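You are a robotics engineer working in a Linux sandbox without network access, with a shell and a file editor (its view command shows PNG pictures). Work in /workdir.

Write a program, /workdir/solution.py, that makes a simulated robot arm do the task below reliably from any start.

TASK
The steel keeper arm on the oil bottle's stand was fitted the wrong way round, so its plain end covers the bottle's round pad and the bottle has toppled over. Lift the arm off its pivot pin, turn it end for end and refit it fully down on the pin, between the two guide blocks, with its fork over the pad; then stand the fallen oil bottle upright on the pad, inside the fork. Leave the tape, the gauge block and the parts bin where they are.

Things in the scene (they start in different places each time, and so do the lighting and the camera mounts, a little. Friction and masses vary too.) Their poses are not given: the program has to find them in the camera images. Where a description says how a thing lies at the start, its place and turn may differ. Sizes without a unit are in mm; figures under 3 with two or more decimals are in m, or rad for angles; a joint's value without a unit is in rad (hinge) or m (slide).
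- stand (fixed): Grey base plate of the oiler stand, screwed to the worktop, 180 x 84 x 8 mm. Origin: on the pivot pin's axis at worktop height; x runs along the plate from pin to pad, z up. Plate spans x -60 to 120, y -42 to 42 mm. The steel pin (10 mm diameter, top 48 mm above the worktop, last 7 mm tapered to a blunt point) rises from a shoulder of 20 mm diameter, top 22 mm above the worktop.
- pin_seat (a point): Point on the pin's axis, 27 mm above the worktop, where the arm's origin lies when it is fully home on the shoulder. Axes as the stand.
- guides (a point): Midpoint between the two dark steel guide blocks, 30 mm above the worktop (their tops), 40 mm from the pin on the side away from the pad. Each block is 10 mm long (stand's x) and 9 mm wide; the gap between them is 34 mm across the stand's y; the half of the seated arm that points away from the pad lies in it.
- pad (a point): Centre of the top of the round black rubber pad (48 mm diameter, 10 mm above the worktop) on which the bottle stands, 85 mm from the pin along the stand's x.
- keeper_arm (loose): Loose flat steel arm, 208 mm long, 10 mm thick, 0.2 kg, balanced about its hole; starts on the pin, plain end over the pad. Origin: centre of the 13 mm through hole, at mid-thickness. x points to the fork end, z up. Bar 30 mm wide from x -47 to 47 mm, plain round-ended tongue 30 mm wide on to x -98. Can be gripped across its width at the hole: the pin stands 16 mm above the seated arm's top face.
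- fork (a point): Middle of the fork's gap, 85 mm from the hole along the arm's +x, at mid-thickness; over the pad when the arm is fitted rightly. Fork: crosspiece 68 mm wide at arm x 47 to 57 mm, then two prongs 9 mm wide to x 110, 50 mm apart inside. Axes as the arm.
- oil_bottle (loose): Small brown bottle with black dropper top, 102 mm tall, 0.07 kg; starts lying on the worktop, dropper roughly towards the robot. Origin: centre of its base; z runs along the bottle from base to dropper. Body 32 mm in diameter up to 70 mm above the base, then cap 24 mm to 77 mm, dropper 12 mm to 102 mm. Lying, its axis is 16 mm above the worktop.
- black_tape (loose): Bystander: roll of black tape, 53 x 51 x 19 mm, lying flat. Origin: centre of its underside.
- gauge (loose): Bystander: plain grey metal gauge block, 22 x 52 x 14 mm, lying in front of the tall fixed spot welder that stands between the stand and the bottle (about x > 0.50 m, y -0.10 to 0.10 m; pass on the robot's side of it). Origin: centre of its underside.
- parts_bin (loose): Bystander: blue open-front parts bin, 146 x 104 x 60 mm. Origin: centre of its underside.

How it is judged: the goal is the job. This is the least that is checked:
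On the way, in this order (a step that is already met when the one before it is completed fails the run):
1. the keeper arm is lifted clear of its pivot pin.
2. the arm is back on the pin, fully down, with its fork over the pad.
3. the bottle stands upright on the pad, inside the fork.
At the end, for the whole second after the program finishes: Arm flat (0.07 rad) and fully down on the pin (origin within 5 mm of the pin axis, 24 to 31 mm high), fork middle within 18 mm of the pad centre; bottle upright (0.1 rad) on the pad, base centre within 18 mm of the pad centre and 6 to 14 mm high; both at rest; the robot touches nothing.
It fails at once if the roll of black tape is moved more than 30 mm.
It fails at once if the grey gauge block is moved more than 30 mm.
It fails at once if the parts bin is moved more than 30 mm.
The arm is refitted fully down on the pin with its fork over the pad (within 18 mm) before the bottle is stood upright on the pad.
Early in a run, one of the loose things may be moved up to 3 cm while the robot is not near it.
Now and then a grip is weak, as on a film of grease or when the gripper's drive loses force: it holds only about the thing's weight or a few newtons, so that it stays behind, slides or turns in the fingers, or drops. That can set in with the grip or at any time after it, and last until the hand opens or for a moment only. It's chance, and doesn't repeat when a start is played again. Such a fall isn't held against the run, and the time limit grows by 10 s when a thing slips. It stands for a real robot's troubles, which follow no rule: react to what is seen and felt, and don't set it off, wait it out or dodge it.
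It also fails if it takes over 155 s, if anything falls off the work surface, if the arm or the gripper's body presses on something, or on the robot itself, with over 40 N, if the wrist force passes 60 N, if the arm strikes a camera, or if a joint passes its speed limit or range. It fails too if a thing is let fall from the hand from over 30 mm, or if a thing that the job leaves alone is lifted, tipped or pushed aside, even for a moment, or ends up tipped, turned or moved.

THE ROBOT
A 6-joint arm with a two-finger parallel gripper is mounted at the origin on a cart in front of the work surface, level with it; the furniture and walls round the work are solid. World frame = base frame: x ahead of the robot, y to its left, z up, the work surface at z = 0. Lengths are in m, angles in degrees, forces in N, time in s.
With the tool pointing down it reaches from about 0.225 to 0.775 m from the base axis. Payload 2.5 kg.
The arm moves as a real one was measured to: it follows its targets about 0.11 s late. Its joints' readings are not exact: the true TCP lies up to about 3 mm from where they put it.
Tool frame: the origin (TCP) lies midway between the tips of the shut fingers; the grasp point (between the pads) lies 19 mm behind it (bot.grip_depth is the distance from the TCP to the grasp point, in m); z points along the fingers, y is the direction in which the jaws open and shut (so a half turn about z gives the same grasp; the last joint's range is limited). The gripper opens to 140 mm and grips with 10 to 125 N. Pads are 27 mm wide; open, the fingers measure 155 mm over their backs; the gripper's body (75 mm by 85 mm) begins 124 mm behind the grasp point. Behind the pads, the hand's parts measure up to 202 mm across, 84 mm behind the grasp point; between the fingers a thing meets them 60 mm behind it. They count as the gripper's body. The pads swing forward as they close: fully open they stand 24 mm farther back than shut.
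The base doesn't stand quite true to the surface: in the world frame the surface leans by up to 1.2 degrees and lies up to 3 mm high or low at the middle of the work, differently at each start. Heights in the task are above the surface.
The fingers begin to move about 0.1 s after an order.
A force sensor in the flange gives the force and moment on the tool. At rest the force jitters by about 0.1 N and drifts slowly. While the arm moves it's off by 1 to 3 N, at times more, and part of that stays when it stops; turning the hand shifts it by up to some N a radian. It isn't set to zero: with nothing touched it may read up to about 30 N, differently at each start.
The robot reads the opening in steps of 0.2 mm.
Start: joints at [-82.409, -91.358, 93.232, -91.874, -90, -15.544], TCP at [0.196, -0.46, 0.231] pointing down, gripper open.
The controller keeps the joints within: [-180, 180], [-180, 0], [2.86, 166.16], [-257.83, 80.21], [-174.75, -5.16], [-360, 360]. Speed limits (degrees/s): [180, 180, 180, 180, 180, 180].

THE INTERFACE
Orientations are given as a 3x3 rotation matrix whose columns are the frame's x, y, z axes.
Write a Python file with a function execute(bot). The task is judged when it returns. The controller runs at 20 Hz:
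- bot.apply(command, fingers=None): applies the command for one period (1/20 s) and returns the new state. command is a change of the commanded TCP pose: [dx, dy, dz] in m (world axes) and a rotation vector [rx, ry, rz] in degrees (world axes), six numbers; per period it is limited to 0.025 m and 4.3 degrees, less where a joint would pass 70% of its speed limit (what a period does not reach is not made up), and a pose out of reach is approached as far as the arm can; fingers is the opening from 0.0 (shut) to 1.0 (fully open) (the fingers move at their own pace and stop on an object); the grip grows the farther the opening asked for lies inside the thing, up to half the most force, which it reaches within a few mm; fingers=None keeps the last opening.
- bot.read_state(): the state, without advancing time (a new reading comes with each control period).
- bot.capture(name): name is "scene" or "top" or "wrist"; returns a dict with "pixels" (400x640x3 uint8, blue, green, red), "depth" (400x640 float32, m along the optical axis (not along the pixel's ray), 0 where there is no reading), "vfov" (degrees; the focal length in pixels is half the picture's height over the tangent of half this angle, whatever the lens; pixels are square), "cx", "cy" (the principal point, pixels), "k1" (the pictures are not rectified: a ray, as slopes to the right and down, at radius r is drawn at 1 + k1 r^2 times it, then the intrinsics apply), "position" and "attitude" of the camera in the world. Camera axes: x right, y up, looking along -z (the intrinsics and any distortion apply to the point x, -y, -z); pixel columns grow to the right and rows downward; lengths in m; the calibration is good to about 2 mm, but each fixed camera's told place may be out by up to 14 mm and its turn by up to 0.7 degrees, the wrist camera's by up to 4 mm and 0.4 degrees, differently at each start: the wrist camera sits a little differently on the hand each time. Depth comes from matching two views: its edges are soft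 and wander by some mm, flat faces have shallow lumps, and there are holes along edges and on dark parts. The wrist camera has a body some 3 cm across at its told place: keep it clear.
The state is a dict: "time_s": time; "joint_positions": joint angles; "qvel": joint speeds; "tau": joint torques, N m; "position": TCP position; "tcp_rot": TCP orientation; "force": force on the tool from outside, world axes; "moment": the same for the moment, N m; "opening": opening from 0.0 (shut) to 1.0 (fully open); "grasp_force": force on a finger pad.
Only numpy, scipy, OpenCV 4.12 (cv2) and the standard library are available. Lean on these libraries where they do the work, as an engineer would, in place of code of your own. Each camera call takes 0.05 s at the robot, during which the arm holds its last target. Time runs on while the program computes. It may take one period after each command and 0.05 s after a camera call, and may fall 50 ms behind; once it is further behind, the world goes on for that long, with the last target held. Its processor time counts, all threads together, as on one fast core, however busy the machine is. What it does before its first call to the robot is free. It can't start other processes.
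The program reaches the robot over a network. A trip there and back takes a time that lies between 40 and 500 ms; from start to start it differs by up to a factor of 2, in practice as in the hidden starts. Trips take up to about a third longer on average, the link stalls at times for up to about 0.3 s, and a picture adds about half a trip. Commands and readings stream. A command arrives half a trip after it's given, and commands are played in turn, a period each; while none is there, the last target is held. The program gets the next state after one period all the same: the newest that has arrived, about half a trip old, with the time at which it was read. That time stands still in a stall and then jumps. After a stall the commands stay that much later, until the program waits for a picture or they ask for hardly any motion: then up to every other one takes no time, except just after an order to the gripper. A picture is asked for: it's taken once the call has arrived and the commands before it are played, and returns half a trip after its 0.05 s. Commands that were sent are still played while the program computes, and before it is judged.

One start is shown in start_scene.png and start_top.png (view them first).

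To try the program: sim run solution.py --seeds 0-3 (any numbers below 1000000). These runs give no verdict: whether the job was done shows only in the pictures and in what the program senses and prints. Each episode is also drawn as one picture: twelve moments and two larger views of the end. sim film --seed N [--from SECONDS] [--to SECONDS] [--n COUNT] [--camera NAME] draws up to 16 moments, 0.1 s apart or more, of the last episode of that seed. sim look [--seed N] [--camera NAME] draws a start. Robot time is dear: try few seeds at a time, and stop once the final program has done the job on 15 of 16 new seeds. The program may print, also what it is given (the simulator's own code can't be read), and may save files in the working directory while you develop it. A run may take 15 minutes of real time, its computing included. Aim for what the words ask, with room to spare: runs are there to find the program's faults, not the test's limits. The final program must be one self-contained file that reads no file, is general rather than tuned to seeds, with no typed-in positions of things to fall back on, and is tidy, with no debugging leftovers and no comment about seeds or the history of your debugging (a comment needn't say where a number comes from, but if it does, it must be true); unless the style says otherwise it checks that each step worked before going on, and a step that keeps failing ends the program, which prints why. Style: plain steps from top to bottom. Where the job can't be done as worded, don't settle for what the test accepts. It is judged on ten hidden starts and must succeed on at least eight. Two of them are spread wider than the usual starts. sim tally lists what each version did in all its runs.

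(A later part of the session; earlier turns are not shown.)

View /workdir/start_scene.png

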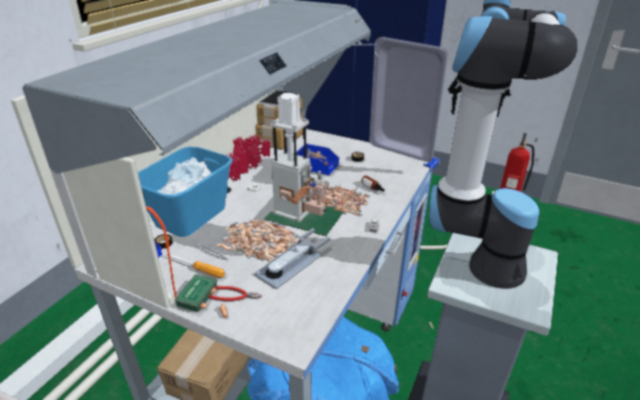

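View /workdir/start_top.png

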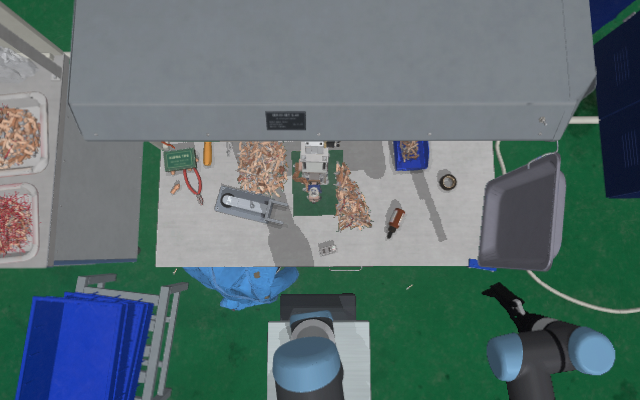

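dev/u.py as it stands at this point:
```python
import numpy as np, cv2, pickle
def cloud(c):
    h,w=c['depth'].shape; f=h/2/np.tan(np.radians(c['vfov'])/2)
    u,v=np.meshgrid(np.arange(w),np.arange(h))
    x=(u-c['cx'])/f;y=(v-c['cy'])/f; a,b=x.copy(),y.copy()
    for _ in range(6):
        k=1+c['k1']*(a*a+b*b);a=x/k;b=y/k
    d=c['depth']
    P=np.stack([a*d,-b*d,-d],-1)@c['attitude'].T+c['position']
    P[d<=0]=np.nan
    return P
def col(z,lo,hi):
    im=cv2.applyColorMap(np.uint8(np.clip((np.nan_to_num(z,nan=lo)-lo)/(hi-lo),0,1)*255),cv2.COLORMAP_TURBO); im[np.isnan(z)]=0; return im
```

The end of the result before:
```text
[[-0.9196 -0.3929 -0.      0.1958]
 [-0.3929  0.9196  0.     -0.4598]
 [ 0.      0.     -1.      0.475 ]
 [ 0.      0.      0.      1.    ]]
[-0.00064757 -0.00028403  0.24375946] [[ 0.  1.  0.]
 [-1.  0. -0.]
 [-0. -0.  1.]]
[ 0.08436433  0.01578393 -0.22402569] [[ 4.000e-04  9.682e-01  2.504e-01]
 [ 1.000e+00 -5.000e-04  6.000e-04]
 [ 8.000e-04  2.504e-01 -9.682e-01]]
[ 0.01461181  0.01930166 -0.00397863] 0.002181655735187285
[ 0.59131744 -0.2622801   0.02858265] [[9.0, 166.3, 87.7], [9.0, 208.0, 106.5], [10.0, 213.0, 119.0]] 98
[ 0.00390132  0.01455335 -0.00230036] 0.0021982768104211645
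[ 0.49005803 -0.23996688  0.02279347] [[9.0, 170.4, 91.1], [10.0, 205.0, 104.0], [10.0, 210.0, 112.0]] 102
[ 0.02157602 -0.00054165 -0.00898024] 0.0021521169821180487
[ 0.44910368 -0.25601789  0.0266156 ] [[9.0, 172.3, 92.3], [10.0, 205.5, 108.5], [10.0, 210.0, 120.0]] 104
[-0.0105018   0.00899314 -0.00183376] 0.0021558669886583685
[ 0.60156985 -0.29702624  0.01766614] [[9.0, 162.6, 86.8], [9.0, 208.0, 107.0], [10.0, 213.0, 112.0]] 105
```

```bash
cd /workdir; cat > dev/ex1.py <<'E'
import numpy as np, cv2, pickle, os
from scipy.spatial.transform import Rotation as Rot
def cloud(c):
    h,w=c['depth'].shape; f=h/2/np.tan(np.radians(c['vfov'])/2)
    u,v=np.meshgrid(np.arange(w),np.arange(h))
    x=(u-c['cx'])/f;y=(v-c['cy'])/f; a,b=x.copy(),y.copy()
    for _ in range(4):
        k=1+c['k1']*(a*a+b*b);a=x/k;b=y/k
    d=c['depth']
    P=np.stack([a*d,-b*d,-d],-1)@c['attitude'].T+c['position']
    P[d<=0]=np.nan
    return P
def R_of(p): return Rot.from_euler('ZY',[p[3],-p[4]],degrees=True).as_matrix()@np.diag([1,-1,-1])@Rot.from_euler('z',p[5],degrees=True).as_matrix()
def inarm(x,y):
    y=abs(y)
    return ((x>-.083)&(x<.047)&(y<.015))|(np.hypot(x+.083,y)<.015)|((x>=.047)&(x<.057)&(y<.034))|((x>.05)&(x<.11)&(y>.025)&(y<.034))
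def coarse(c):
    P=cloud(c)
    m=(P[...,0]>.35)&(P[...,0]<.7)&(abs(P[...,1])<.48)&(abs(P[...,2])<.04)
    Q=P[m]; A=np.c_[Q[:,:2],np.ones(len(Q))]; k=np.ones(len(Q),bool)
    for t in(.012,.008,.005,.004,.004): pl=np.linalg.lstsq(A[k],Q[k,2],rcond=None)[0]; k=abs(Q[:,2]-A@pl)<t
    H=P[...,2]-(P[...,0]*pl[0]+P[...,1]*pl[1]+pl[2])
    g=.003
    X,Y=np.meshgrid(np.arange(.25,.75,g),np.arange(-.05,.55,g),indexing='ij')
    q=(np.stack([X,Y,X*pl[0]+Y*pl[1]+pl[2]+.03],-1)-c['position'])@c['attitude']
    a,b=q[...,0]/-q[...,2],q[...,1]/q[...,2];f=200/np.tan(np.radians(c['vfov'])/2)*(1+c['k1']*(a*a+b*b))
    M=cv2.remap(np.float32(np.clip(np.nan_to_num(H),0,.035)),np.float32(a*f+c['cx']),np.float32(b*f+c['cy']),1)
    x,y=np.meshgrid(np.arange(-42,43)*g,np.arange(-42,43)*g,indexing='ij');best=(-1,)
    for an in range(0,360,4):
        cs,sn=np.cos(np.radians(an)),np.sin(np.radians(an))
        t=np.float32(inarm(cs*x+sn*y,-sn*x+cs*y)); mk=cv2.dilate(t,np.ones((11,11)))
        t=cv2.GaussianBlur(t,(0,0),1.3);t=(t-t[mk>0].mean())*mk
        r=cv2.filter2D(M,-1,t)/(t*t).sum();i=np.unravel_index(r.argmax(),r.shape)
        if r[i]>best[0]:best=(r[i],X[i],Y[i],an)
    hsv=cv2.cvtColor(c['pixels'],cv2.COLOR_BGR2HSV)
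    b=(hsv[...,1]>170)&(hsv[...,0]<20)&(hsv[...,2]<140)&(P[...,1]<-.15)&(P[...,0]>.3)
    return pl,best,np.median(P[b],0)
def execute(bot):
    s=bot.read_state(); log=[];caps={}
    cur=np.r_[s['position'],np.degrees(np.arctan2(s['tcp_rot'][1,0],s['tcp_rot'][0,0])),0,0]
    def step(c,f=None):
        s=bot.apply(c,f);log.append((cur.copy(),s,f));return s
    def move(p,v=.25,w=70,f=None):
        nonlocal cur
        p=np.array(p,float);a=cur.copy();d=p-a
        T=max(np.linalg.norm(d[:3])/v,np.linalg.norm(d[3:])/w,.2)*1.5
        n=int(np.ceil(T*20))
        for i in range(1,n+1):
            u=i/n;q=a+d*(u*u*(3-2*u))
            c=np.r_[q[:3]-cur[:3],Rot.from_matrix(R_of(q)@R_of(cur).T).as_rotvec(degrees=True)];cur=q
            step(c,f)
    def wait(n,f=None):
        for _ in range(n): s=step(np.zeros(6),f)
        return s
    def cap(n,cam='wrist'):
        wait(6);c=bot.capture(cam);c['s']=s=bot.read_state();c['cmd']=cur.copy();caps[n]=c
        print(n,s['time_s'],((s['position']-cur[:3])*1e3).round(2),Rot.from_matrix(s['tcp_rot']@R_of(cur).T).as_rotvec(degrees=True).round(2),s['joint_positions'].round(),s['force'].round(1),s['opening']*140,s['grasp_force'])
    cap('top','top');pl,(sc,x,y,an),b=coarse(caps['top']);print(pl,sc,x,y,an,b)
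    an=(an+270)%360-270
    move([.33,-.27,.2,-30,0,0],f=.5)
    move([.38,.15,.15,an+180,0,0])
    move([x,y,.09,an+180,0,0]);cap('a1')
    move([x,y,.09,an,0,0]);cap('a2')
    move([x,y,.15,an,0,0]);cap('a3')
    move([x,y,.06,an,0,0]);cap('a4')
    move([x,y,.12,an,0,0]);cap('top2','top')
    for o in(0,.1,.2,.3,1,.5):
        wait(20,o);cap('f%d'%(o*100))
    move([.38,.15,.15,0,20,0])
    move([.38,-.2,.15,0,45,0])
    move([b[0]-.07,b[1],.10,0,45,0]);cap('b1')
    move([b[0]-.07,b[1],.15,0,20,0]);cap('b2');cap('top3','top');cap('scene','scene')
    i=0
    while os.path.exists(f'/workdir/dev/ex{i}.pkl'): i+=1
    pickle.dump((caps,log),open(f'/workdir/dev/ex{i}.pkl','wb'))
E
python3 - <<'E'
import sys;sys.path.insert(0,'dev')
from ex1 import *
for i in range(4): print(coarse(pickle.load(open(f'dev/cap{i}.pkl','rb'))['top']))
E
```

```text
(array([ 0.01461181,  0.01930166, -0.00397863]), (np.float32(0.023786418), np.float64(0.4840000000000002), np.float64(0.22300000000000025), 240), array([ 0.59356144, -0.26267428,  0.02864559]))
(array([ 0.00390132,  0.01455335, -0.00230036]), (np.float32(0.023590134), np.float64(0.5080000000000002), np.float64(0.19900000000000023), 240), array([ 0.49288232, -0.24056773,  0.02272461]))
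(array([ 0.02157602, -0.00054165, -0.00898024]), (np.float32(0.024946138), np.float64(0.43900000000000017), np.float64(0.24100000000000027), 272), array([ 0.45011853, -0.25616891,  0.02670493]))
(array([-0.0105018 ,  0.00899314, -0.00183376]), (np.float32(0.0229082), np.float64(0.4660000000000002), np.float64(0.1690000000000002), 296), array([ 0.60160901, -0.2977536 ,  0.01830148]))
```

```bash
cd /workdir; sim run dev/ex1.py --seeds 0,3 || sim run dev/ex1.py --seeds 0; ls dev pics
```

```text
seed 0: ran (39.6 s, 0.74 s of it while the program computed)
  peaks (forces smoothed over 0.04 s; joint_speed as a share of its limit): {'wrist_N': 2.1, 'joint_speed': 0.52}
  printed:
    top 0.7083 [-0.   -0.    0.01] [-0.  0. -0.] [-82. -91.  93. -92. -90. -16.] [  5.    9.1 -15.6] 139.938 0.0
    [ 0.00290301  0.01443121 -0.00181241] 0.022569854 0.5050000000000002 0.19600000000000023 240 [ 0.49308496 -0.24038756  0.02555631]
    a1 7.3417 [-0.    0.01  0.  ] [0. 0. 0.] [   7.  -82.  104. -112.  -90.  -53.] [ -6.4  -5.  -15.9] 70.052 0.0
    a2 12.1833 [0.01 0.   0.01] [ 0. -0. -0.] [   7.  -82.  104. -112.  -90.  127.] [ 12.4   4.  -15.8] 70.052 0.0
    a3 13.5667 [0.01 0.   0.  ] [ 0. -0. -0.] [   7.  -84.   98. -104.  -90.  127.] [ 11.1   3.7 -16.1] 70.052 0.0
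    a4 15.05 [ 0.01 -0.    0.  ] [-0.  0. -0.] [   7.  -80.  107. -117.  -90.  127.] [ 12.3   3.9 -15.5] 70.052 0.0
    top2 16.4 [ 0. -0.  0.] [-0.  0. -0.] [   7.  -83.  101. -108.  -90.  127.] [ 11.9   4.2 -16. ] 70.052 0.0
    f0 18.375 [ 0. -0.  0.] [-0.  0. -0.] [   7.  -83.  101. -108.  -90.  127.] [ 11.9   4.5 -15.9] 0.0 0.0
    f10 20.3667 [-0. -0.  0.] [-0.  0. -0.] [   7.  -83.  101. -108.  -90.  127.] [ 12.1   4.1 -15.6] 13.943999999999999 0.0
    f20 22.15 [ 0. -0. -0.] [ 0.  0. -0.] [   7.  -83.  101. -108.  -90.  127.] [ 11.9   4.5 -16. ] 28.053999999999995 0.0
    f30 24.425 [ 0.   -0.    0.01] [ 0.  0. -0.] [   7.  -83.  101. -108.  -90.  127.] [ 12.4   4.3 -15.8] 41.998 0.0
    f100 26.45 [ 0. -0.  0.] [-0.  0. -0.] [   7.  -83.  101. -108.  -90.  127.] [ 12.3   4.3 -16. ] 139.938 0.0
    f50 28.4167 [ 0. -0.  0.] [ 0.  0. -0.] [   7.  -83.  101. -108.  -90.  127.] [ 12.    4.5 -15.7] 70.052 0.0
    b1 34.7083 [ 0. -0.  0.] [ 0.  0. -0.] [ -80. -109.  147. -138.  -46.  -76.] [ -2.    5.  -20.8] 70.052 0.0
    b2 36.2083 [0.02 0.02 0.  ] [ 0. -0.  0.] [ -58. -105.  122. -119.  -73.  -57.] [ -4.4   4.8 -17.9] 70.052 0.0
    top3 37.2167 [ 0.    0.01 -0.  ] [ 0.  0. -0.] [ -58. -105.  122. -119.  -73.  -57.] [ -4.4   5.2 -18. ] 70.052 0.0
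    scene 38.1167 [0. 0. 0.] [-0.  0. -0.] [ -58. -105.  122. -119.  -73.  -57.] [ -4.7   5.1 -18.2] 70.052 0.0
seed 3: ran (40.75 s, 0.83 s of it while the program computed)
  peaks (forces smoothed over 0.04 s; joint_speed as a share of its limit): {'wrist_N': 2.56, 'joint_speed': 0.5}
  printed:
    top 0.8167 [ 0.    0.01 -0.  ] [-0.  0.  0.] [-82. -91.  93. -92. -90. -16.] [ 4.5 -0.   1.1] 139.938 0.0
    [ 0.02196784 -0.00024488 -0.00933124] 0.024853805 0.43600000000000017 0.24400000000000027 276 [ 0.45001925 -0.25569662  0.02780984]
    a1 7.4833 [-0.01 -0.01 -0.  ] [-0.  0. -0.] [  14.  -87.  110. -113.  -90.  -82.] [ 1.  -3.1 -0.1] 70.052 0.0
    a2 12.525 [-0.   -0.01  0.  ] [-0.  0.  0.] [  14.  -87.  110. -113.  -90.   98.] [ 4.5 -0.5 -0.1] 70.052 0.0
    a3 14.0083 [-0.01  0.   -0.01] [ 0. -0.  0.] [  14.  -90.  104. -104.  -90.   98.] [ 4.7 -0.4  0.1] 70.052 0.0
    a4 15.7417 [-0.01  0.01 -0.01] [0. 0. 0.] [  14.  -85.  113. -118.  -90.   98.] [ 5.1 -0.4  0.3] 70.052 0.0
    top2 17.3 [-0.   -0.01 -0.  ] [-0.  0.  0.] [  14.  -89.  107. -108.  -90.   98.] [ 4.6 -0.1  0.2] 70.052 0.0
    f0 19.3583 [-0.01 -0.   -0.  ] [-0.  0.  0.] [  14.  -89.  107. -108.  -90.   98.] [ 4.5 -0.4 -0. ] 0.0 0.0
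    f10 21.325 [-0.  0. -0.] [-0. -0.  0.] [  14.  -89.  107. -108.  -90.   98.] [ 4.9 -0.2  0.4] 13.943999999999999 0.0
    f20 23.45 [-0.01 -0.01 -0.01] [-0.  0.  0.] [  14.  -89.  107. -108.  -90.   98.] [4.7 0.1 0.1] 28.053999999999995 0.0
    f30 25.4917 [-0.  0. -0.] [-0. -0. -0.] [  14.  -89.  107. -108.  -90.   98.] [4.9 0.1 0.1] 41.998 0.0
    f100 27.6417 [-0.    0.01  0.01] [ 0. -0.  0.] [  14.  -89.  107. -108.  -90.   98.] [4.5 0.3 0.3] 139.938 0.0
    f50 29.7833 [-0.01  0.01  0.  ] [ 0. -0.  0.] [  14.  -89.  107. -108.  -90.   98.] [5.3 0.1 0.2] 70.052 0.0
    b1 35.3583 [-0.01 -0.   -0.  ] [ 0. -0. -0.] [ -89. -114.  146. -123.  -45.  -89.] [ 1.9  0.4 -0.3] 70.052 0.0
    b2 36.95 [0.02 0.01 0.01] [-0. -0.  0.] [ -66. -108.  124. -114.  -72.  -64.] [ 2.5  0.2 -0.4] 70.052 0.0
    top3 38.0667 [-0.01  0.01 -0.01] [ 0. -0. -0.] [ -66. -108.  124. -114.  -72.  -64.] [ 2.9 -0.3 -0.1] 70.052 0.0
    scene 39.0917 [-0.  0. -0.] [ 0. -0.  0.] [ -66. -108.  124. -114.  -72.  -64.] [2.5 0.  0. ] 70.052 0.0
seed 0 drawn, picture: /workdir/pics/film_6_0.png
seed 3 drawn, picture: /workdir/pics/film_6_3.png
2 run
dev:
a.png
b.png
c.png
cap.py
cap0.pkl
cap1.pkl
cap2.pkl
cap3.pkl
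d.png
e.png
ex0.pkl
ex1.pkl
ex1.py
k.py
u.py
v1.py
v2.py

pics:
film_6_0.png
film_6_3.png
look_1.png
look_2.png
look_3.png
look_4.png
```

```bash
cd /workdir; cat > dev/v3.py <<'E'
import sys; sys.path.insert(0,'dev')
from u import *
caps,log=pickle.load(open(f'dev/ex{sys.argv[1]}.pkl','rb'))
rows=[]
for n in ('a1','a2','a3','b1','b2'):
    P=cloud(caps[n]); rows.append(np.hstack([caps[n]['pixels'],col(P[...,2],-.01,.05)]))
cv2.imwrite('dev/a.png',np.vstack(rows))
cv2.imwrite('dev/b.png',cv2.resize(caps['a2']['pixels'],None,fx=2.5,fy=2.5,interpolation=cv2.INTER_CUBIC))
cv2.imwrite('dev/c.png',np.vstack([np.hstack([caps[n]['pixels'] for n in r]) for r in (('f0','f20'),('f30','f100'),('top3','scene'))]))
E
python3 dev/v3.py 0
```

View /workdir/dev/a.png

View /workdir/dev/b.png

View /workdir/dev/c.png

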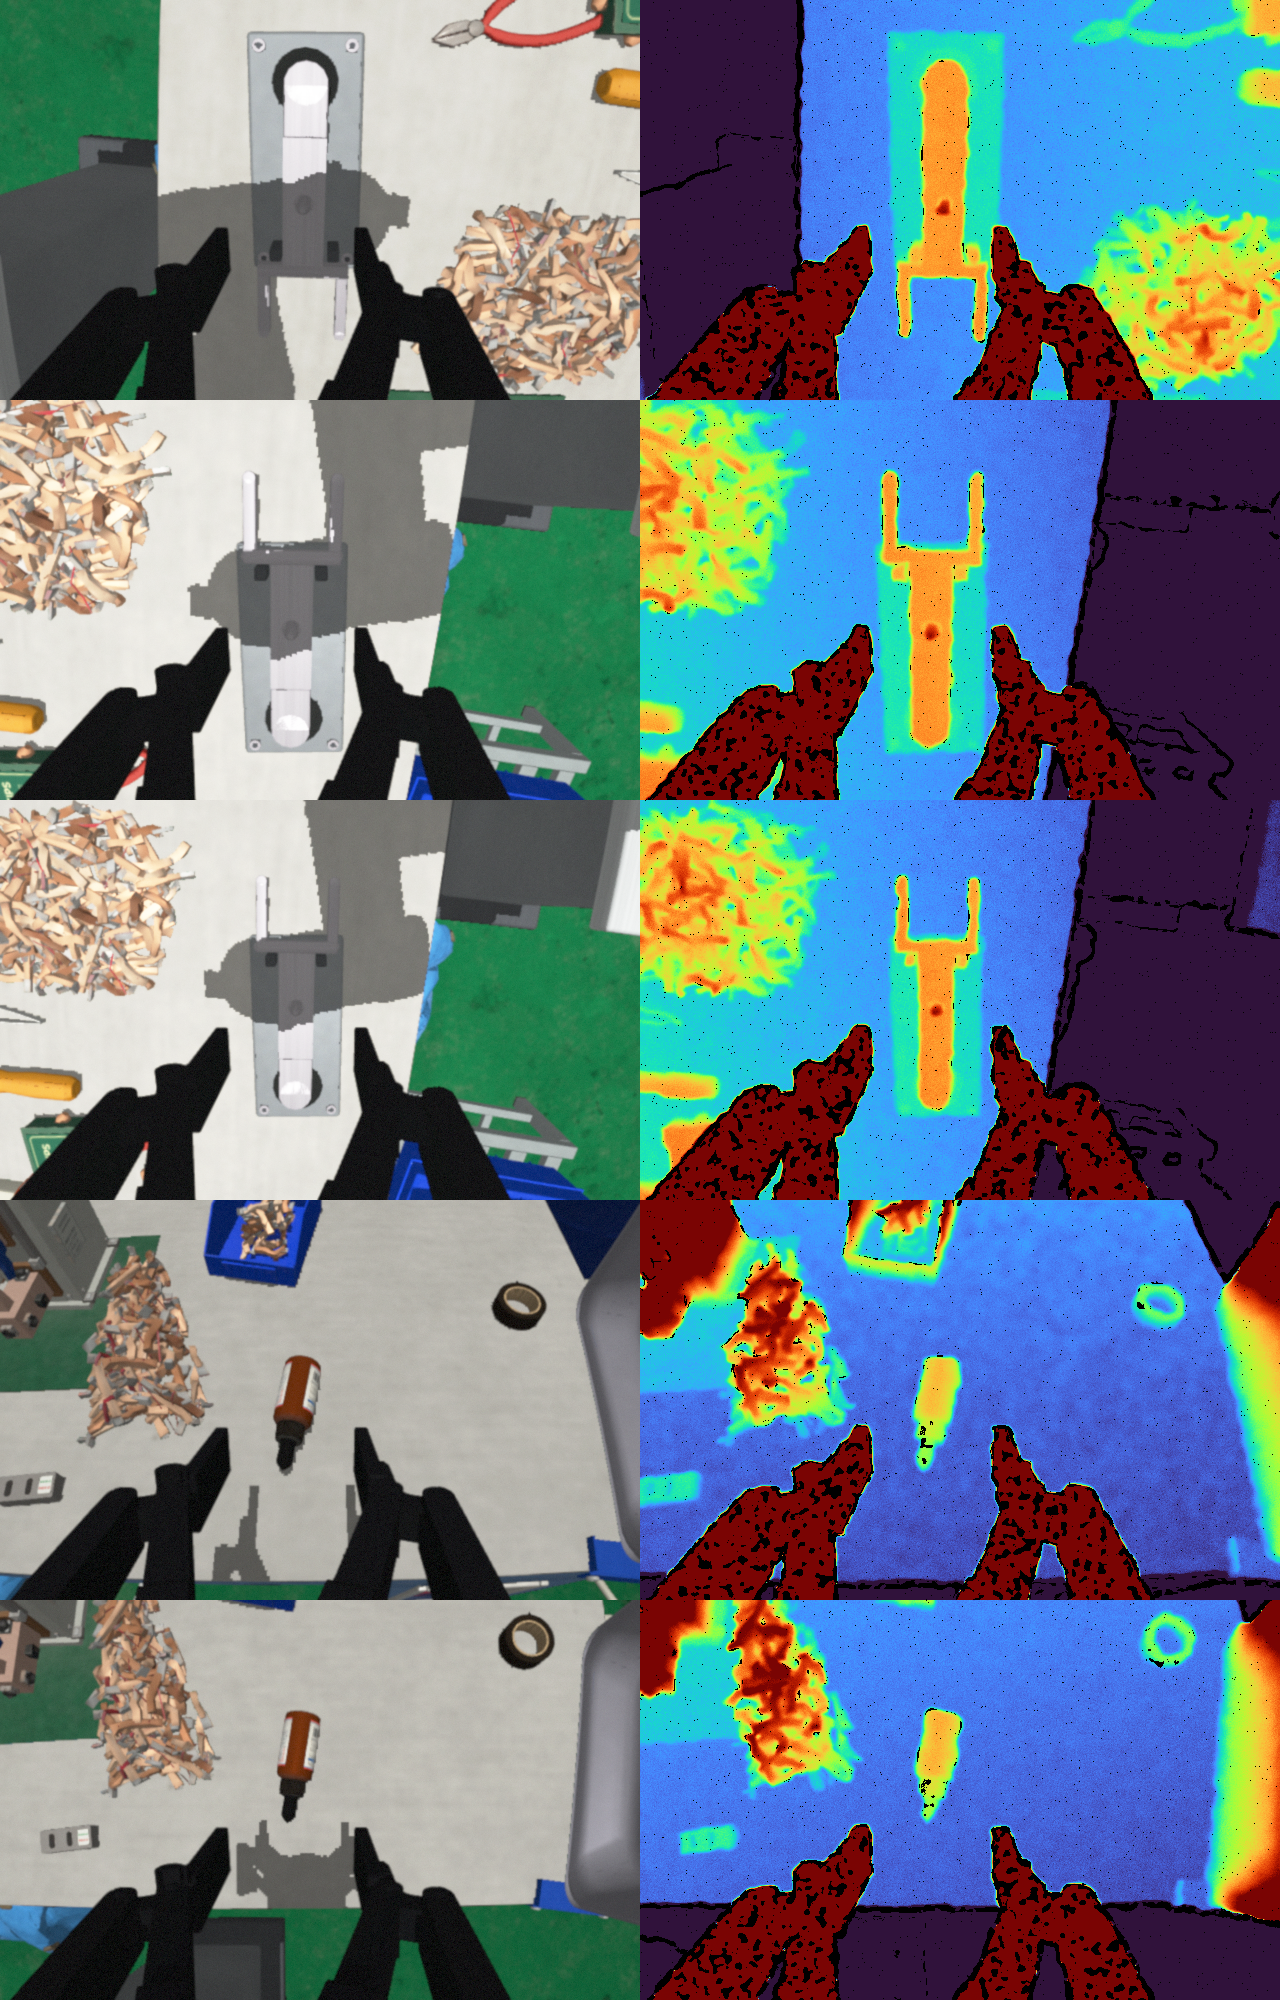

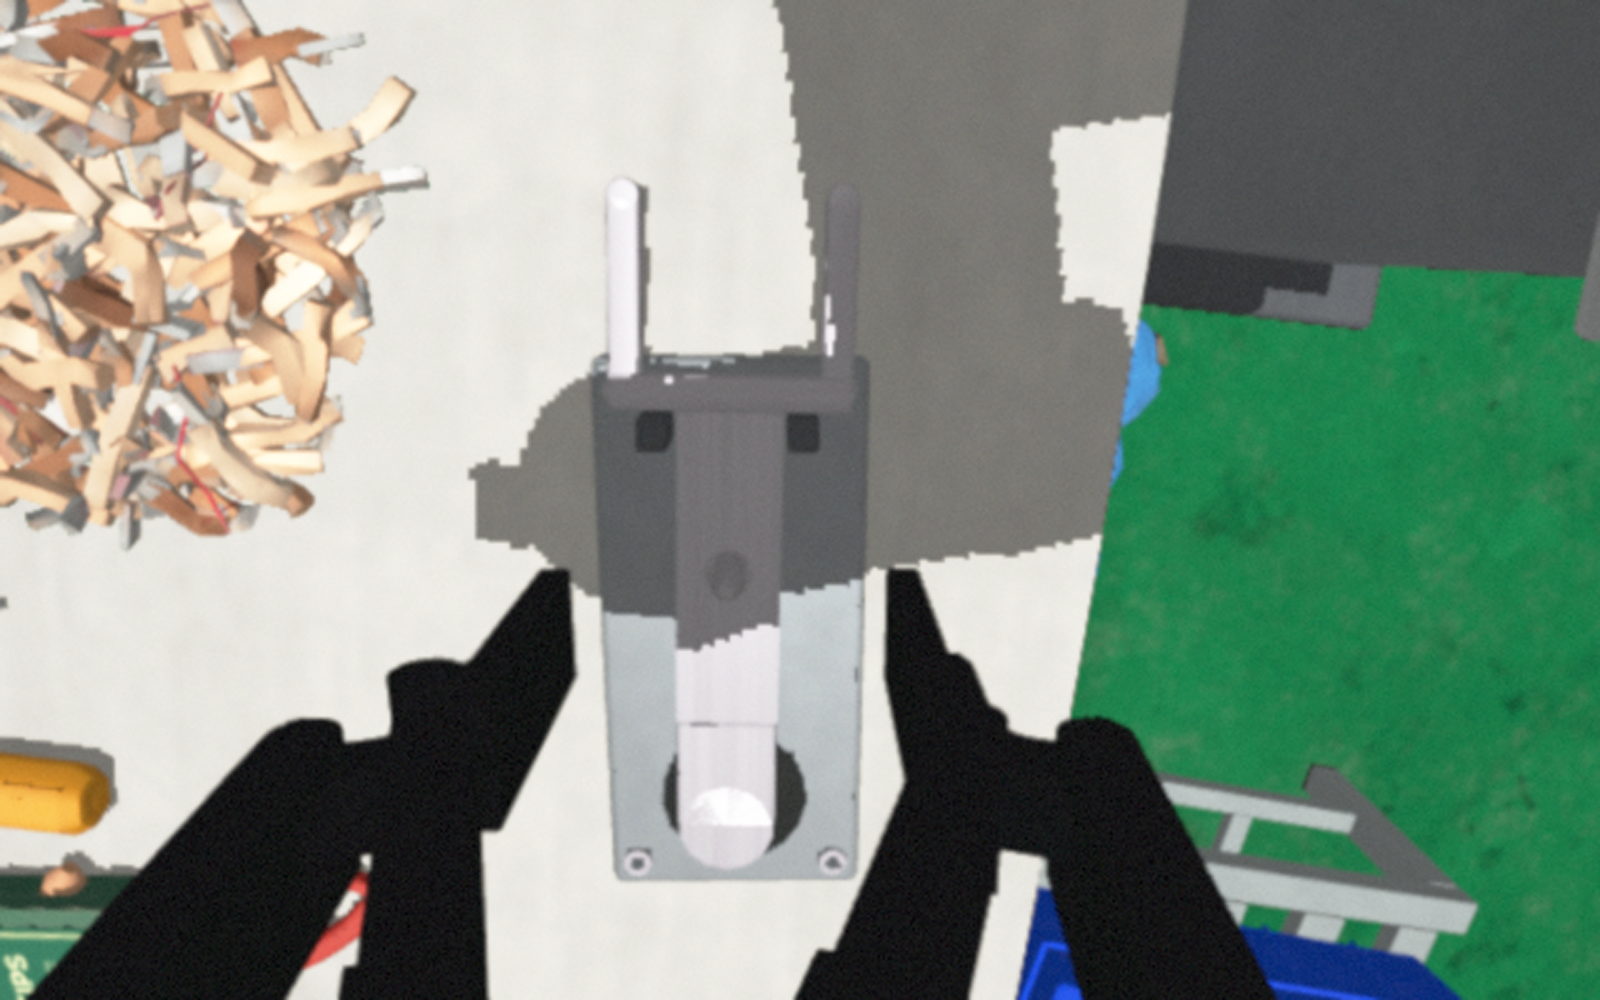

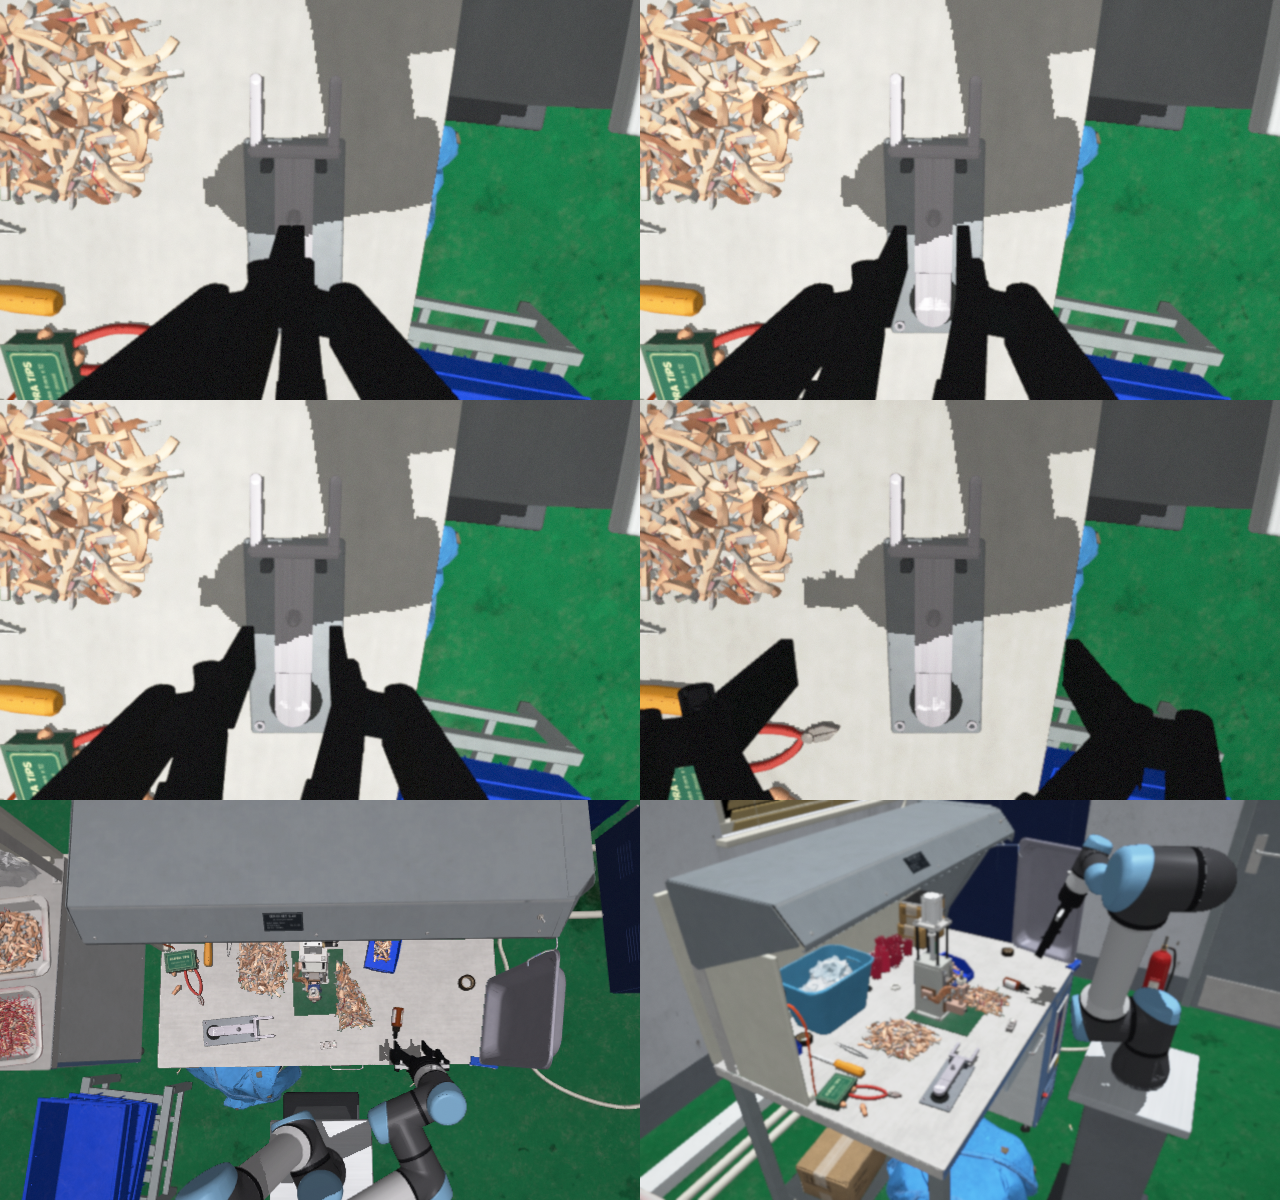

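```bash
cd /workdir; cat > dev/p.py <<'E'
import cv2
import numpy as np
from scipy.optimize import least_squares
from scipy.spatial import cKDTree
from scipy.spatial.transform import Rotation

MM = 0.001
UP = np.array([0.0, 0.0, 1.0])

def unit(v):
    return v / np.linalg.norm(v, axis=-1, keepdims=True)

def frame(origin, z, x):
    z = unit(np.asarray(z, float))
    y = unit(np.cross(z, x))
    pose = np.eye(4)
    pose[:3] = np.column_stack([np.cross(y, z), y, z, origin])
    return pose

def shift(x=0.0, y=0.0, z=0.0):
    pose = np.eye(4)
    pose[:3, 3] = x, y, z
    return pose

def turn(axis, degrees):
    pose = np.eye(4)
    pose[:3, :3] = Rotation.from_euler(axis, degrees, degrees=True).as_matrix()
    return pose

def local(pose, points):
    return (points - pose[:3, 3]) @ pose[:3, :3]

def bearing(v):
    return np.degrees(np.arctan2(v[1], v[0]))

class View:
    def __init__(self, shot, correction=np.eye(4)):
        self.pose = np.eye(4)
        self.pose[:3] = np.column_stack([shot["attitude"], shot["position"]])
        self.pose = correction @ self.pose
        self.depth = np.where(shot["depth"] > 0, shot["depth"], np.nan)
        rows, cols = self.depth.shape
        self.focal = rows / 2 / np.tan(np.radians(shot["vfov"]) / 2)
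        self.centre, self.k1 = np.array([shot["cx"], shot["cy"]]), shot["k1"]
        u, v = np.meshgrid((np.arange(cols) - shot["cx"]) / self.focal, (np.arange(rows) - shot["cy"]) / self.focal)
        scale = 1.0
        for _ in range(4):
            scale = 1 + self.k1 * (u * u + v * v) / scale**2
        self.rays = np.stack([u / scale, -v / scale, -np.ones_like(u)], -1) @ self.pose[:3, :3].T
        self.points = self.pose[:3, 3] + self.rays * self.depth[..., None]
        hue, sat, val = cv2.split(cv2.cvtColor(shot["pixels"], cv2.COLOR_BGR2HSV))
        self.dark = val < 45
        self.brown = (hue > 4) & (hue < 15) & (sat > 175) & (val > 30) & (val < 170)
        self.grey = (sat < 50) & ~self.dark

def fit_plane(points, pose, bands):
    for band in bands:
        near = points[abs(local(pose, points)[:, 2]) < band]
        if len(near) < 30:
            return None
        centre = near.mean(0)
        normal = np.linalg.eigh(np.cov(near.T))[1][:, 0]
        normal *= np.sign(normal @ pose[:3, 2])
        pose = frame(pose[:3, 3] + normal * (normal @ (centre - pose[:3, 3])), normal, pose[:3, 0])
    return pose

def box(x, y, x0, x1, y0, y1, radius=0.0):
    dx, dy = np.maximum(x0 - x, x - x1) + radius, np.maximum(y0 - y, y - y1) + radius
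    return np.hypot(np.maximum(dx, 0), np.maximum(dy, 0)) + np.minimum(np.maximum(dx, dy), 0) - radius

def arm_outline(x, y):
    y = abs(y)
    return np.minimum.reduce([box(x, y, -0.098, 0.057, -0.015, 0.015, 0.015),
                              box(x, y, 0.0, 0.057, -0.015, 0.015),
                              box(x, y, 0.047, 0.057, -0.034, 0.034),
                              box(x, y, 0.047, 0.110, 0.025, 0.034, 0.0045)])

def plate_outline(x, y):
    return box(x, y, -0.060, 0.120, -0.042, 0.042)

def fit_outline(view, face, outline, step, gates=(0.008, 0.004, 0.003), dbg=None):
    p = local(face, view.points)
    z = p[..., 2]
    kernel = np.ones((3, 3), np.uint8)
    lower = cv2.dilate(np.uint8(z < -step), kernel) > 0
    higher = cv2.dilate(np.uint8(z > 0.005), kernel, iterations=3) > 0
    edge = p[(z >= -step) & lower & ~higher][:, :2]
    def distance(v, e):
        c, s = np.cos(v[2]), np.sin(v[2])
        x, y = e[:, 0] - v[0], e[:, 1] - v[1]
        return outline(c * x + s * y, c * y - s * x) - v[3]
    v = np.zeros(4)
    for gate in gates:
        near = edge[abs(distance(v, edge)) < gate]
        if len(near) < 100: return None
        v = least_squares(distance, v, args=(near,), loss="soft_l1", f_scale=MM, x_scale=[1,1,15,1], max_nfev=12).x
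    if dbg is not None: dbg.append((edge,v,len(near),distance(v,near).std()))
    return face @ shift(v[0], v[1]) @ turn("z", np.degrees(v[2]))
E
cat > dev/t1.py <<'E'
import sys,pickle,time; sys.path.insert(0,'dev')
from p import *
np.set_printoptions(precision=2,suppress=True,linewidth=200)
ims=[]
for i in(0,1):
  caps,log=pickle.load(open(f'dev/ex{i}.pkl','rb'))
  c=caps['a2']['cmd']; row=[]
  for n in('a1','a2','a3','a4','f30','f100','f50'):
    t=time.time();v=View(caps[n]);t1=time.time()-t
    P=v.points[::3,::3].reshape(-1,3);P=P[np.linalg.norm(P[:,:2]-c[:2],axis=1)<.2]
    tab=fit_plane(P,shift(c[0],c[1]),(.012,.006,.003,.002,.0015))
    A=tab@turn('z',c[3])@shift(z=.032);dbg=[]
    for k in range(2):
      L=local(A,v.points);m=(arm_outline(L[...,0],L[...,1])<-.003)&(np.hypot(L[...,0],L[...,1])>.012)
      A=fit_plane(v.points[m],A,(.01,.004,.002)); A=fit_outline(v,A,arm_outline,.004,dbg=dbg)
    S=frame(A[:3,3]-tab[:3,2]*.024,tab[:3,2],-A[:3,0]); S=fit_outline(v,S,plate_outline,.004,dbg=dbg)
    L=local(A,v.points);m=(np.hypot(L[...,0],L[...,1])<.012)&(L[...,2]>.008)
    o=np.r_[c[:2],0]
    print(n,'tab',(tab[2,3]*1e3).round(2),np.degrees(tab[:2,2]),'arm',(A[:3,3]-o)*1e3,bearing(A[:3,0]).round(2),np.degrees(A[:2,2]),'st',(S[:3,3]-o)*1e3,(bearing(-S[:3,0])).round(2),'pin',L[m].mean(0)*1e3,[(round(d[1][3]*1e3,2),d[2],round(d[3]*1e3,2)) for d in dbg[1:]].__repr__().replace('np.float64',''),round(t1,2),round(time.time()-t,2))
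    if n in('a1','a2','a4'):
      for d,f in zip(dbg[1:],(arm_outline,plate_outline)):
        X,Y=np.meshgrid(np.arange(-500,500)/4000,np.arange(-200,200)/4000); im=np.uint8((f(X,Y)<0)*90)
        w=d[1];e=(d[0]-w[:2])@np.array([[np.cos(w[2]),-np.sin(w[2])],[np.sin(w[2]),np.cos(w[2])]])
        for q in e: cv2.circle(im,(int(q[0]*4000+500),int(q[1]*4000+200)),1,255)
        row.append(im)
  ims.append(np.vstack([np.hstack(row[k:k+2]) for k in(0,2,4)]))
cv2.imwrite('dev/a.png',ims[0])
E
OMP_NUM_THREADS=1 python3 dev/t1.py
```

View /workdir/dev/a.png

```text
a1 tab 1.0 [-0.98 -0.13] arm [ 2.68 10.48 33.12] -85.34 [-0.97 -0.1 ] st [3.18 9.68 9.12] -84.5 pin [ 0.45  0.76 12.21] [((-1.41), 960, (0.83)), ((-0.94), 718, (0.75))] 0.1 0.38
a2 tab 0.94 [-1.43 -0.43] arm [ 4.07  9.41 33.18] -85.63 [-1.6  -0.44] st [4.79 9.9  9.2 ] -84.15 pin [ 1.06 -0.39 11.47] [((-1.48), 1036, (0.79)), ((-0.65), 707, (0.88))] 0.03 0.22
a3 tab 1.18 [-1.41 -0.43] arm [ 4.04  9.33 33.37] -85.71 [-1.58 -0.38] st [5.12 9.01 9.38] -84.02 pin [ 0.19 -0.51 11.66] [((-1.89), 842, (0.94)), ((-0.72), 634, (0.92))] 0.02 0.18
a4 tab 0.83 [-1.41 -0.45] arm [ 3.83  9.57 33.06] -85.51 [-1.47 -0.42] st [4.73 9.94 9.07] -84.08 pin [ 0.97  0.31 11.78] [((-1.21), 1093, (0.7)), ((-0.55), 642, (0.88))] 0.02 0.18
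f30 tab 1.07 [-1.41 -0.44] arm [ 3.97  9.57 33.3 ] -85.77 [-1.54 -0.39] st [4.55 9.81 9.31] -84.09 pin [ 0.98 -0.74 21.85] [((-1.57), 907, (0.81)), ((-0.45), 388, (0.97))] 0.02 0.19
f100 tab 1.03 [-1.43 -0.42] arm [ 4.04  9.69 33.3 ] -85.6 [-1.37 -0.38] st [4.85 9.61 9.31] -84.03 pin [ 1.44  0.66 11.49] [((-1.64), 917, (0.81)), ((-0.76), 690, (0.98))] 0.02 0.18
f50 tab 1.09 [-1.43 -0.44] arm [ 4.22  9.61 33.31] -85.72 [-1.56 -0.34] st [4.64 9.84 9.31] -84.19 pin [ 1.17  0.11 11.53] [((-1.63), 933, (0.86)), ((-0.9), 679, (0.98))] 0.02 0.18
a1 tab 6.61 [ 0.29 -0.63] arm [-10.21  -3.87  38.84] -119.05 [ 0.39 -0.6 ] st [-10.31  -4.17  14.84] -120.06 pin [-1.77  0.52 11.79] [((-1.16), 980, (0.85)), ((-0.44), 748, (0.92))] 0.09 0.26
a2 tab 6.83 [-0.59 -0.36] arm [-8.21  0.16 38.69] -119.25 [-0.43 -0.36] st [-8.27  0.52 14.69] -119.92 pin [ 0.87 -1.37 22.12] [((-1.28), 1074, (0.77)), ((-0.35), 528, (0.92))] 0.02 0.19
a3 tab 6.52 [-0.53 -0.36] arm [-7.74  0.21 38.48] -119.18 [-0.13 -0.56] st [-7.35  0.77 14.48] -119.89 pin [ 0.67  0.49 11.96] [((-1.68), 891, (0.84)), ((-0.47), 456, (0.94))] 0.02 0.18
a4 tab 7.28 [-0.77 -0.36] arm [-8.33  0.31 38.78] -119.22 [-0.51 -0.38] st [-8.33  0.65 14.78] -120.07 pin [ 0.85 -1.53 23.63] [((-1.11), 1209, (0.74)), ((-0.42), 552, (0.88))] 0.02 0.19
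f30 tab 6.77 [-0.61 -0.38] arm [-8.19  0.15 38.61] -119.18 [-0.45 -0.39] st [-7.74  0.77 14.62] -119.97 pin [  3.54  -7.69 174.54] [((-1.45), 866, (0.68)), ((-0.38), 453, (1.09))] 0.02 0.18
f100 tab 6.65 [-0.54 -0.34] arm [-7.92  0.11 38.59] -119.34 [-0.37 -0.43] st [-7.68  0.57 14.59] -119.9 pin [ 1.36 -0.83 11.8 ] [((-1.47), 958, (0.8)), ((-0.45), 620, (1.05))] 0.02 0.18
f50 tab 6.61 [-0.53 -0.36] arm [-8.2  -0.07 38.63] -119.29 [-0.53 -0.36] st [-7.79  0.61 14.63] -119.78 pin [ 1.22 -1.72 36.86] [((-1.43), 981, (0.74)), ((-0.49), 490, (1.05))] 0.02 0.18
```

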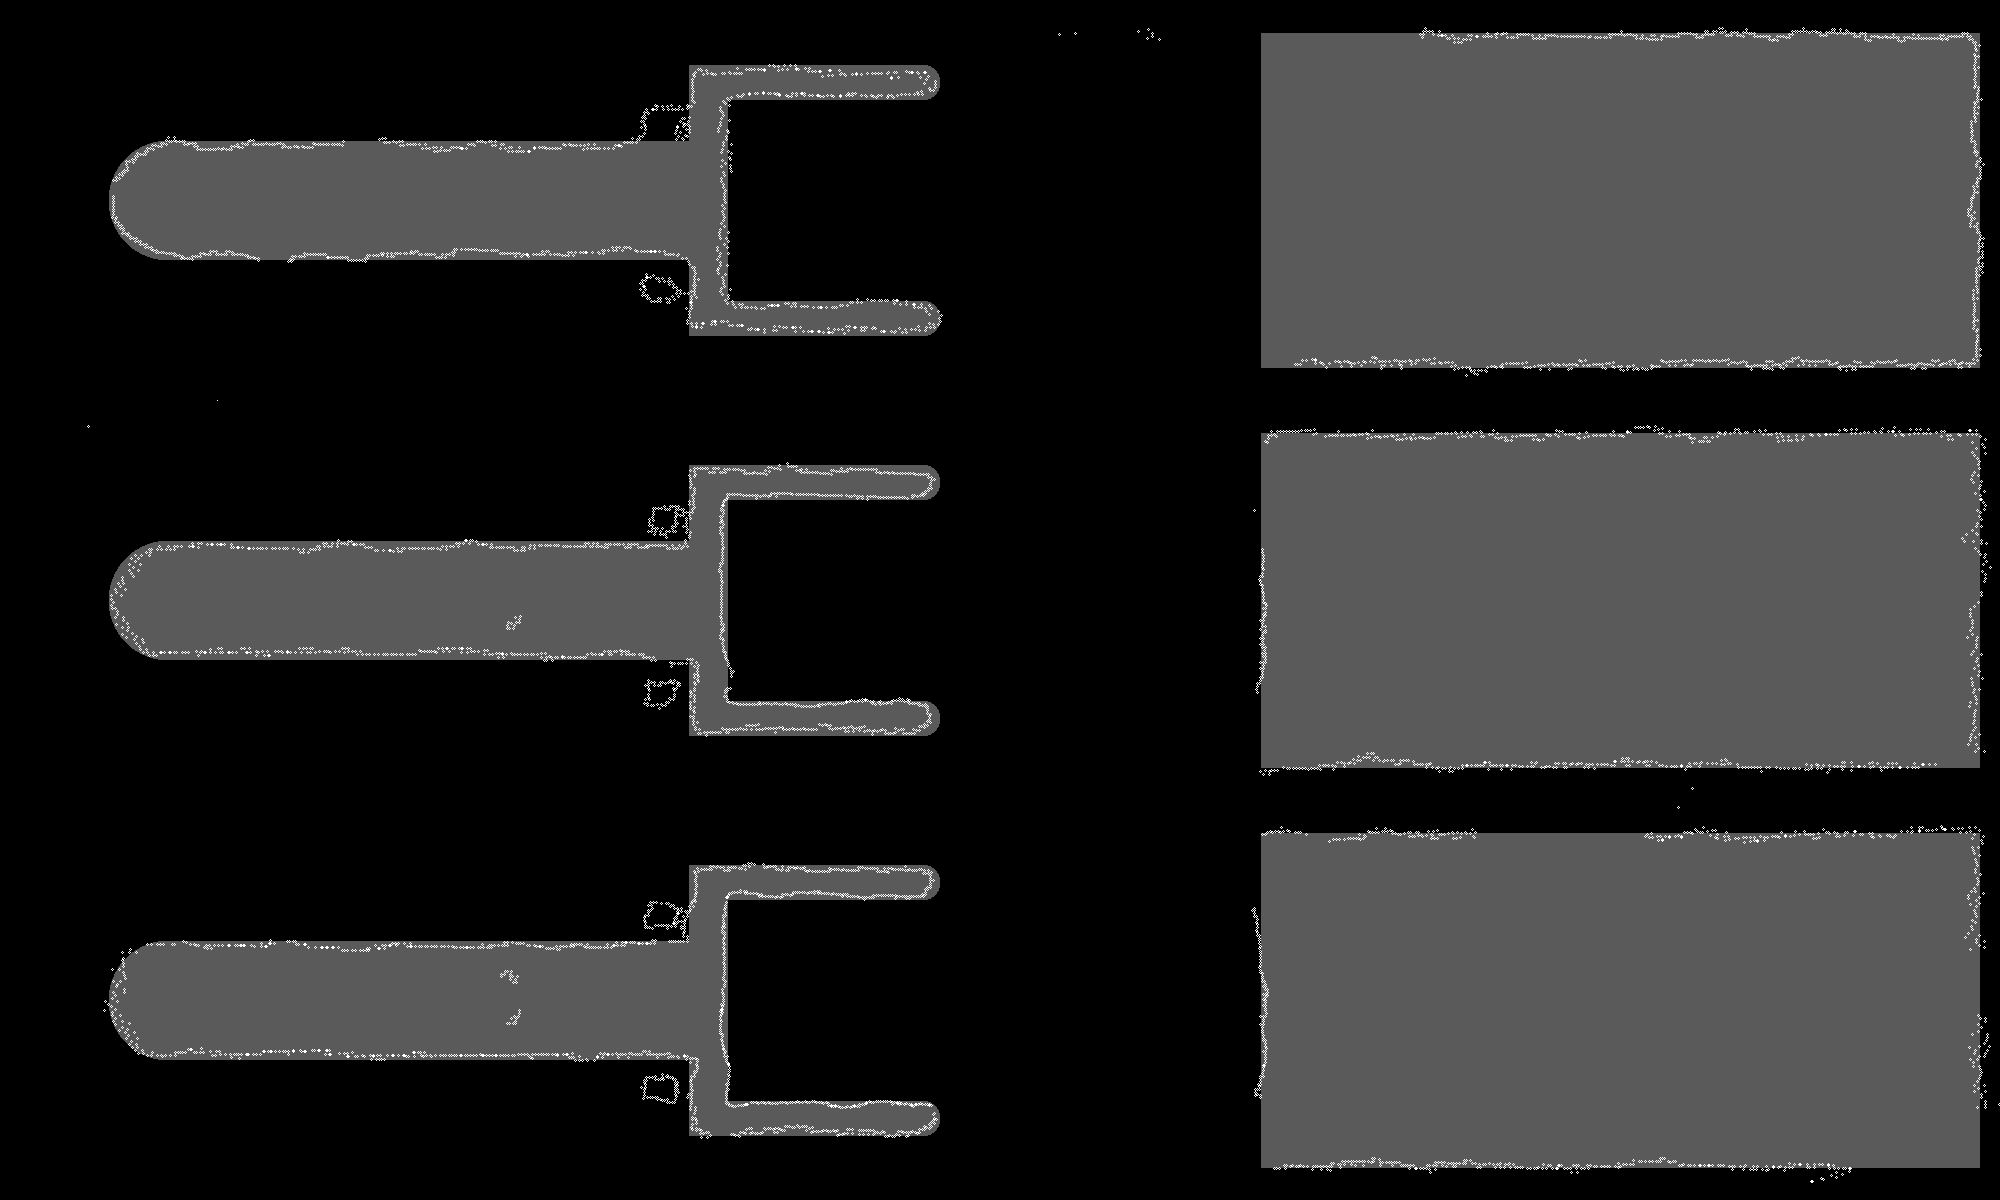

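```bash
cd /workdir; cat > dev/t2.py <<'E'
import sys,pickle,time; sys.path.insert(0,'dev')
from p import *
caps,log=pickle.load(open(f'dev/ex0.pkl','rb'))
for n in('f30','f50'):
  c=caps[n];v=View(c);T=np.eye(4);T[:3,:3]=c['s']['tcp_rot'];T[:3,3]=c['s']['position']
  L=local(T,v.points[v.dark]);L=L[(L[:,2]<.005)]*1e3
  for z in range(0,-130,-10):
    m=(L[:,2]<z)&(L[:,2]>z-10)
    if m.sum()>10: print(n,z,np.percentile(abs(L[m,1]),[1,99]).round(),np.percentile(L[m,0],[2,98]).round())
c=caps['b1'];h=cv2.cvtColor(c['pixels'],cv2.COLOR_BGR2HSV);print(h[155:272:6,292].tolist(),h[225:270:4,287].tolist())
cv2.imwrite('dev/a.png',cv2.resize(np.hstack([c['pixels'][140:290,240:360],caps['b2']['pixels'][90:240,240:360]]),None,fx=5,fy=5))
E
python3 dev/t2.py
```

View /workdir/dev/a.png

```text
f30 0 [21. 51.] [-27.  14.]
f30 -10 [21. 29.] [-15.  14.]
f30 -20 [20. 29.] [-14.  14.]
f30 -30 [20. 34.] [-12.  14.]
f30 -40 [20. 57.] [-10.  15.]
f30 -50 [20. 57.] [-14.  14.]
f30 -60 [20. 58.] [-13.  16.]
f30 -70 [21. 58.] [-12.  19.]
f30 -80 [20. 54.] [-9. 13.]
f30 -90 [18. 55.] [-12.  13.]
f30 -100 [17. 56.] [-11.  13.]
f30 -110 [15. 56.] [-8. 13.]
f30 -120 [14. 56.] [-2. 14.]
f50 0 [36. 69.] [-29.  13.]
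f50 -10 [34. 44.] [-29.  14.]
f50 -20 [34. 77.] [-14.  14.]
f50 -30 [34. 72.] [-14.  14.]
f50 -40 [34. 81.] [-11.  14.]
f50 -50 [34. 75.] [-12.  15.]
f50 -60 [34. 74.] [-21.  15.]
f50 -70 [34. 71.] [-15.  20.]
f50 -80 [33. 66.] [-10.  14.]
f50 -90 [30. 66.] [-13.  13.]
f50 -100 [27. 67.] [-9. 14.]
f50 -110 [24. 66.] [-7. 14.]
f50 -120 [21. 66.] [-2. 14.]
[[16, 19, 172], [7, 191, 120], [9, 200, 106], [9, 204, 110], [11, 231, 106], [12, 238, 108], [11, 216, 111], [10, 220, 110], [10, 207, 112], [9, 209, 110], [8, 156, 100], [4, 62, 29], [17, 57, 40], [21, 128, 28], [45, 33, 31], [50, 43, 18], [150, 43, 18], [160, 23, 33], [20, 15, 104], [20, 12, 123]] [[4, 76, 27], [18, 83, 37], [10, 62, 37], [18, 29, 44], [0, 27, 19], [18, 64, 20], [20, 40, 19], [51, 71, 25], [81, 85, 21], [170, 36, 21], [8, 78, 13], [30, 12, 84]]
```

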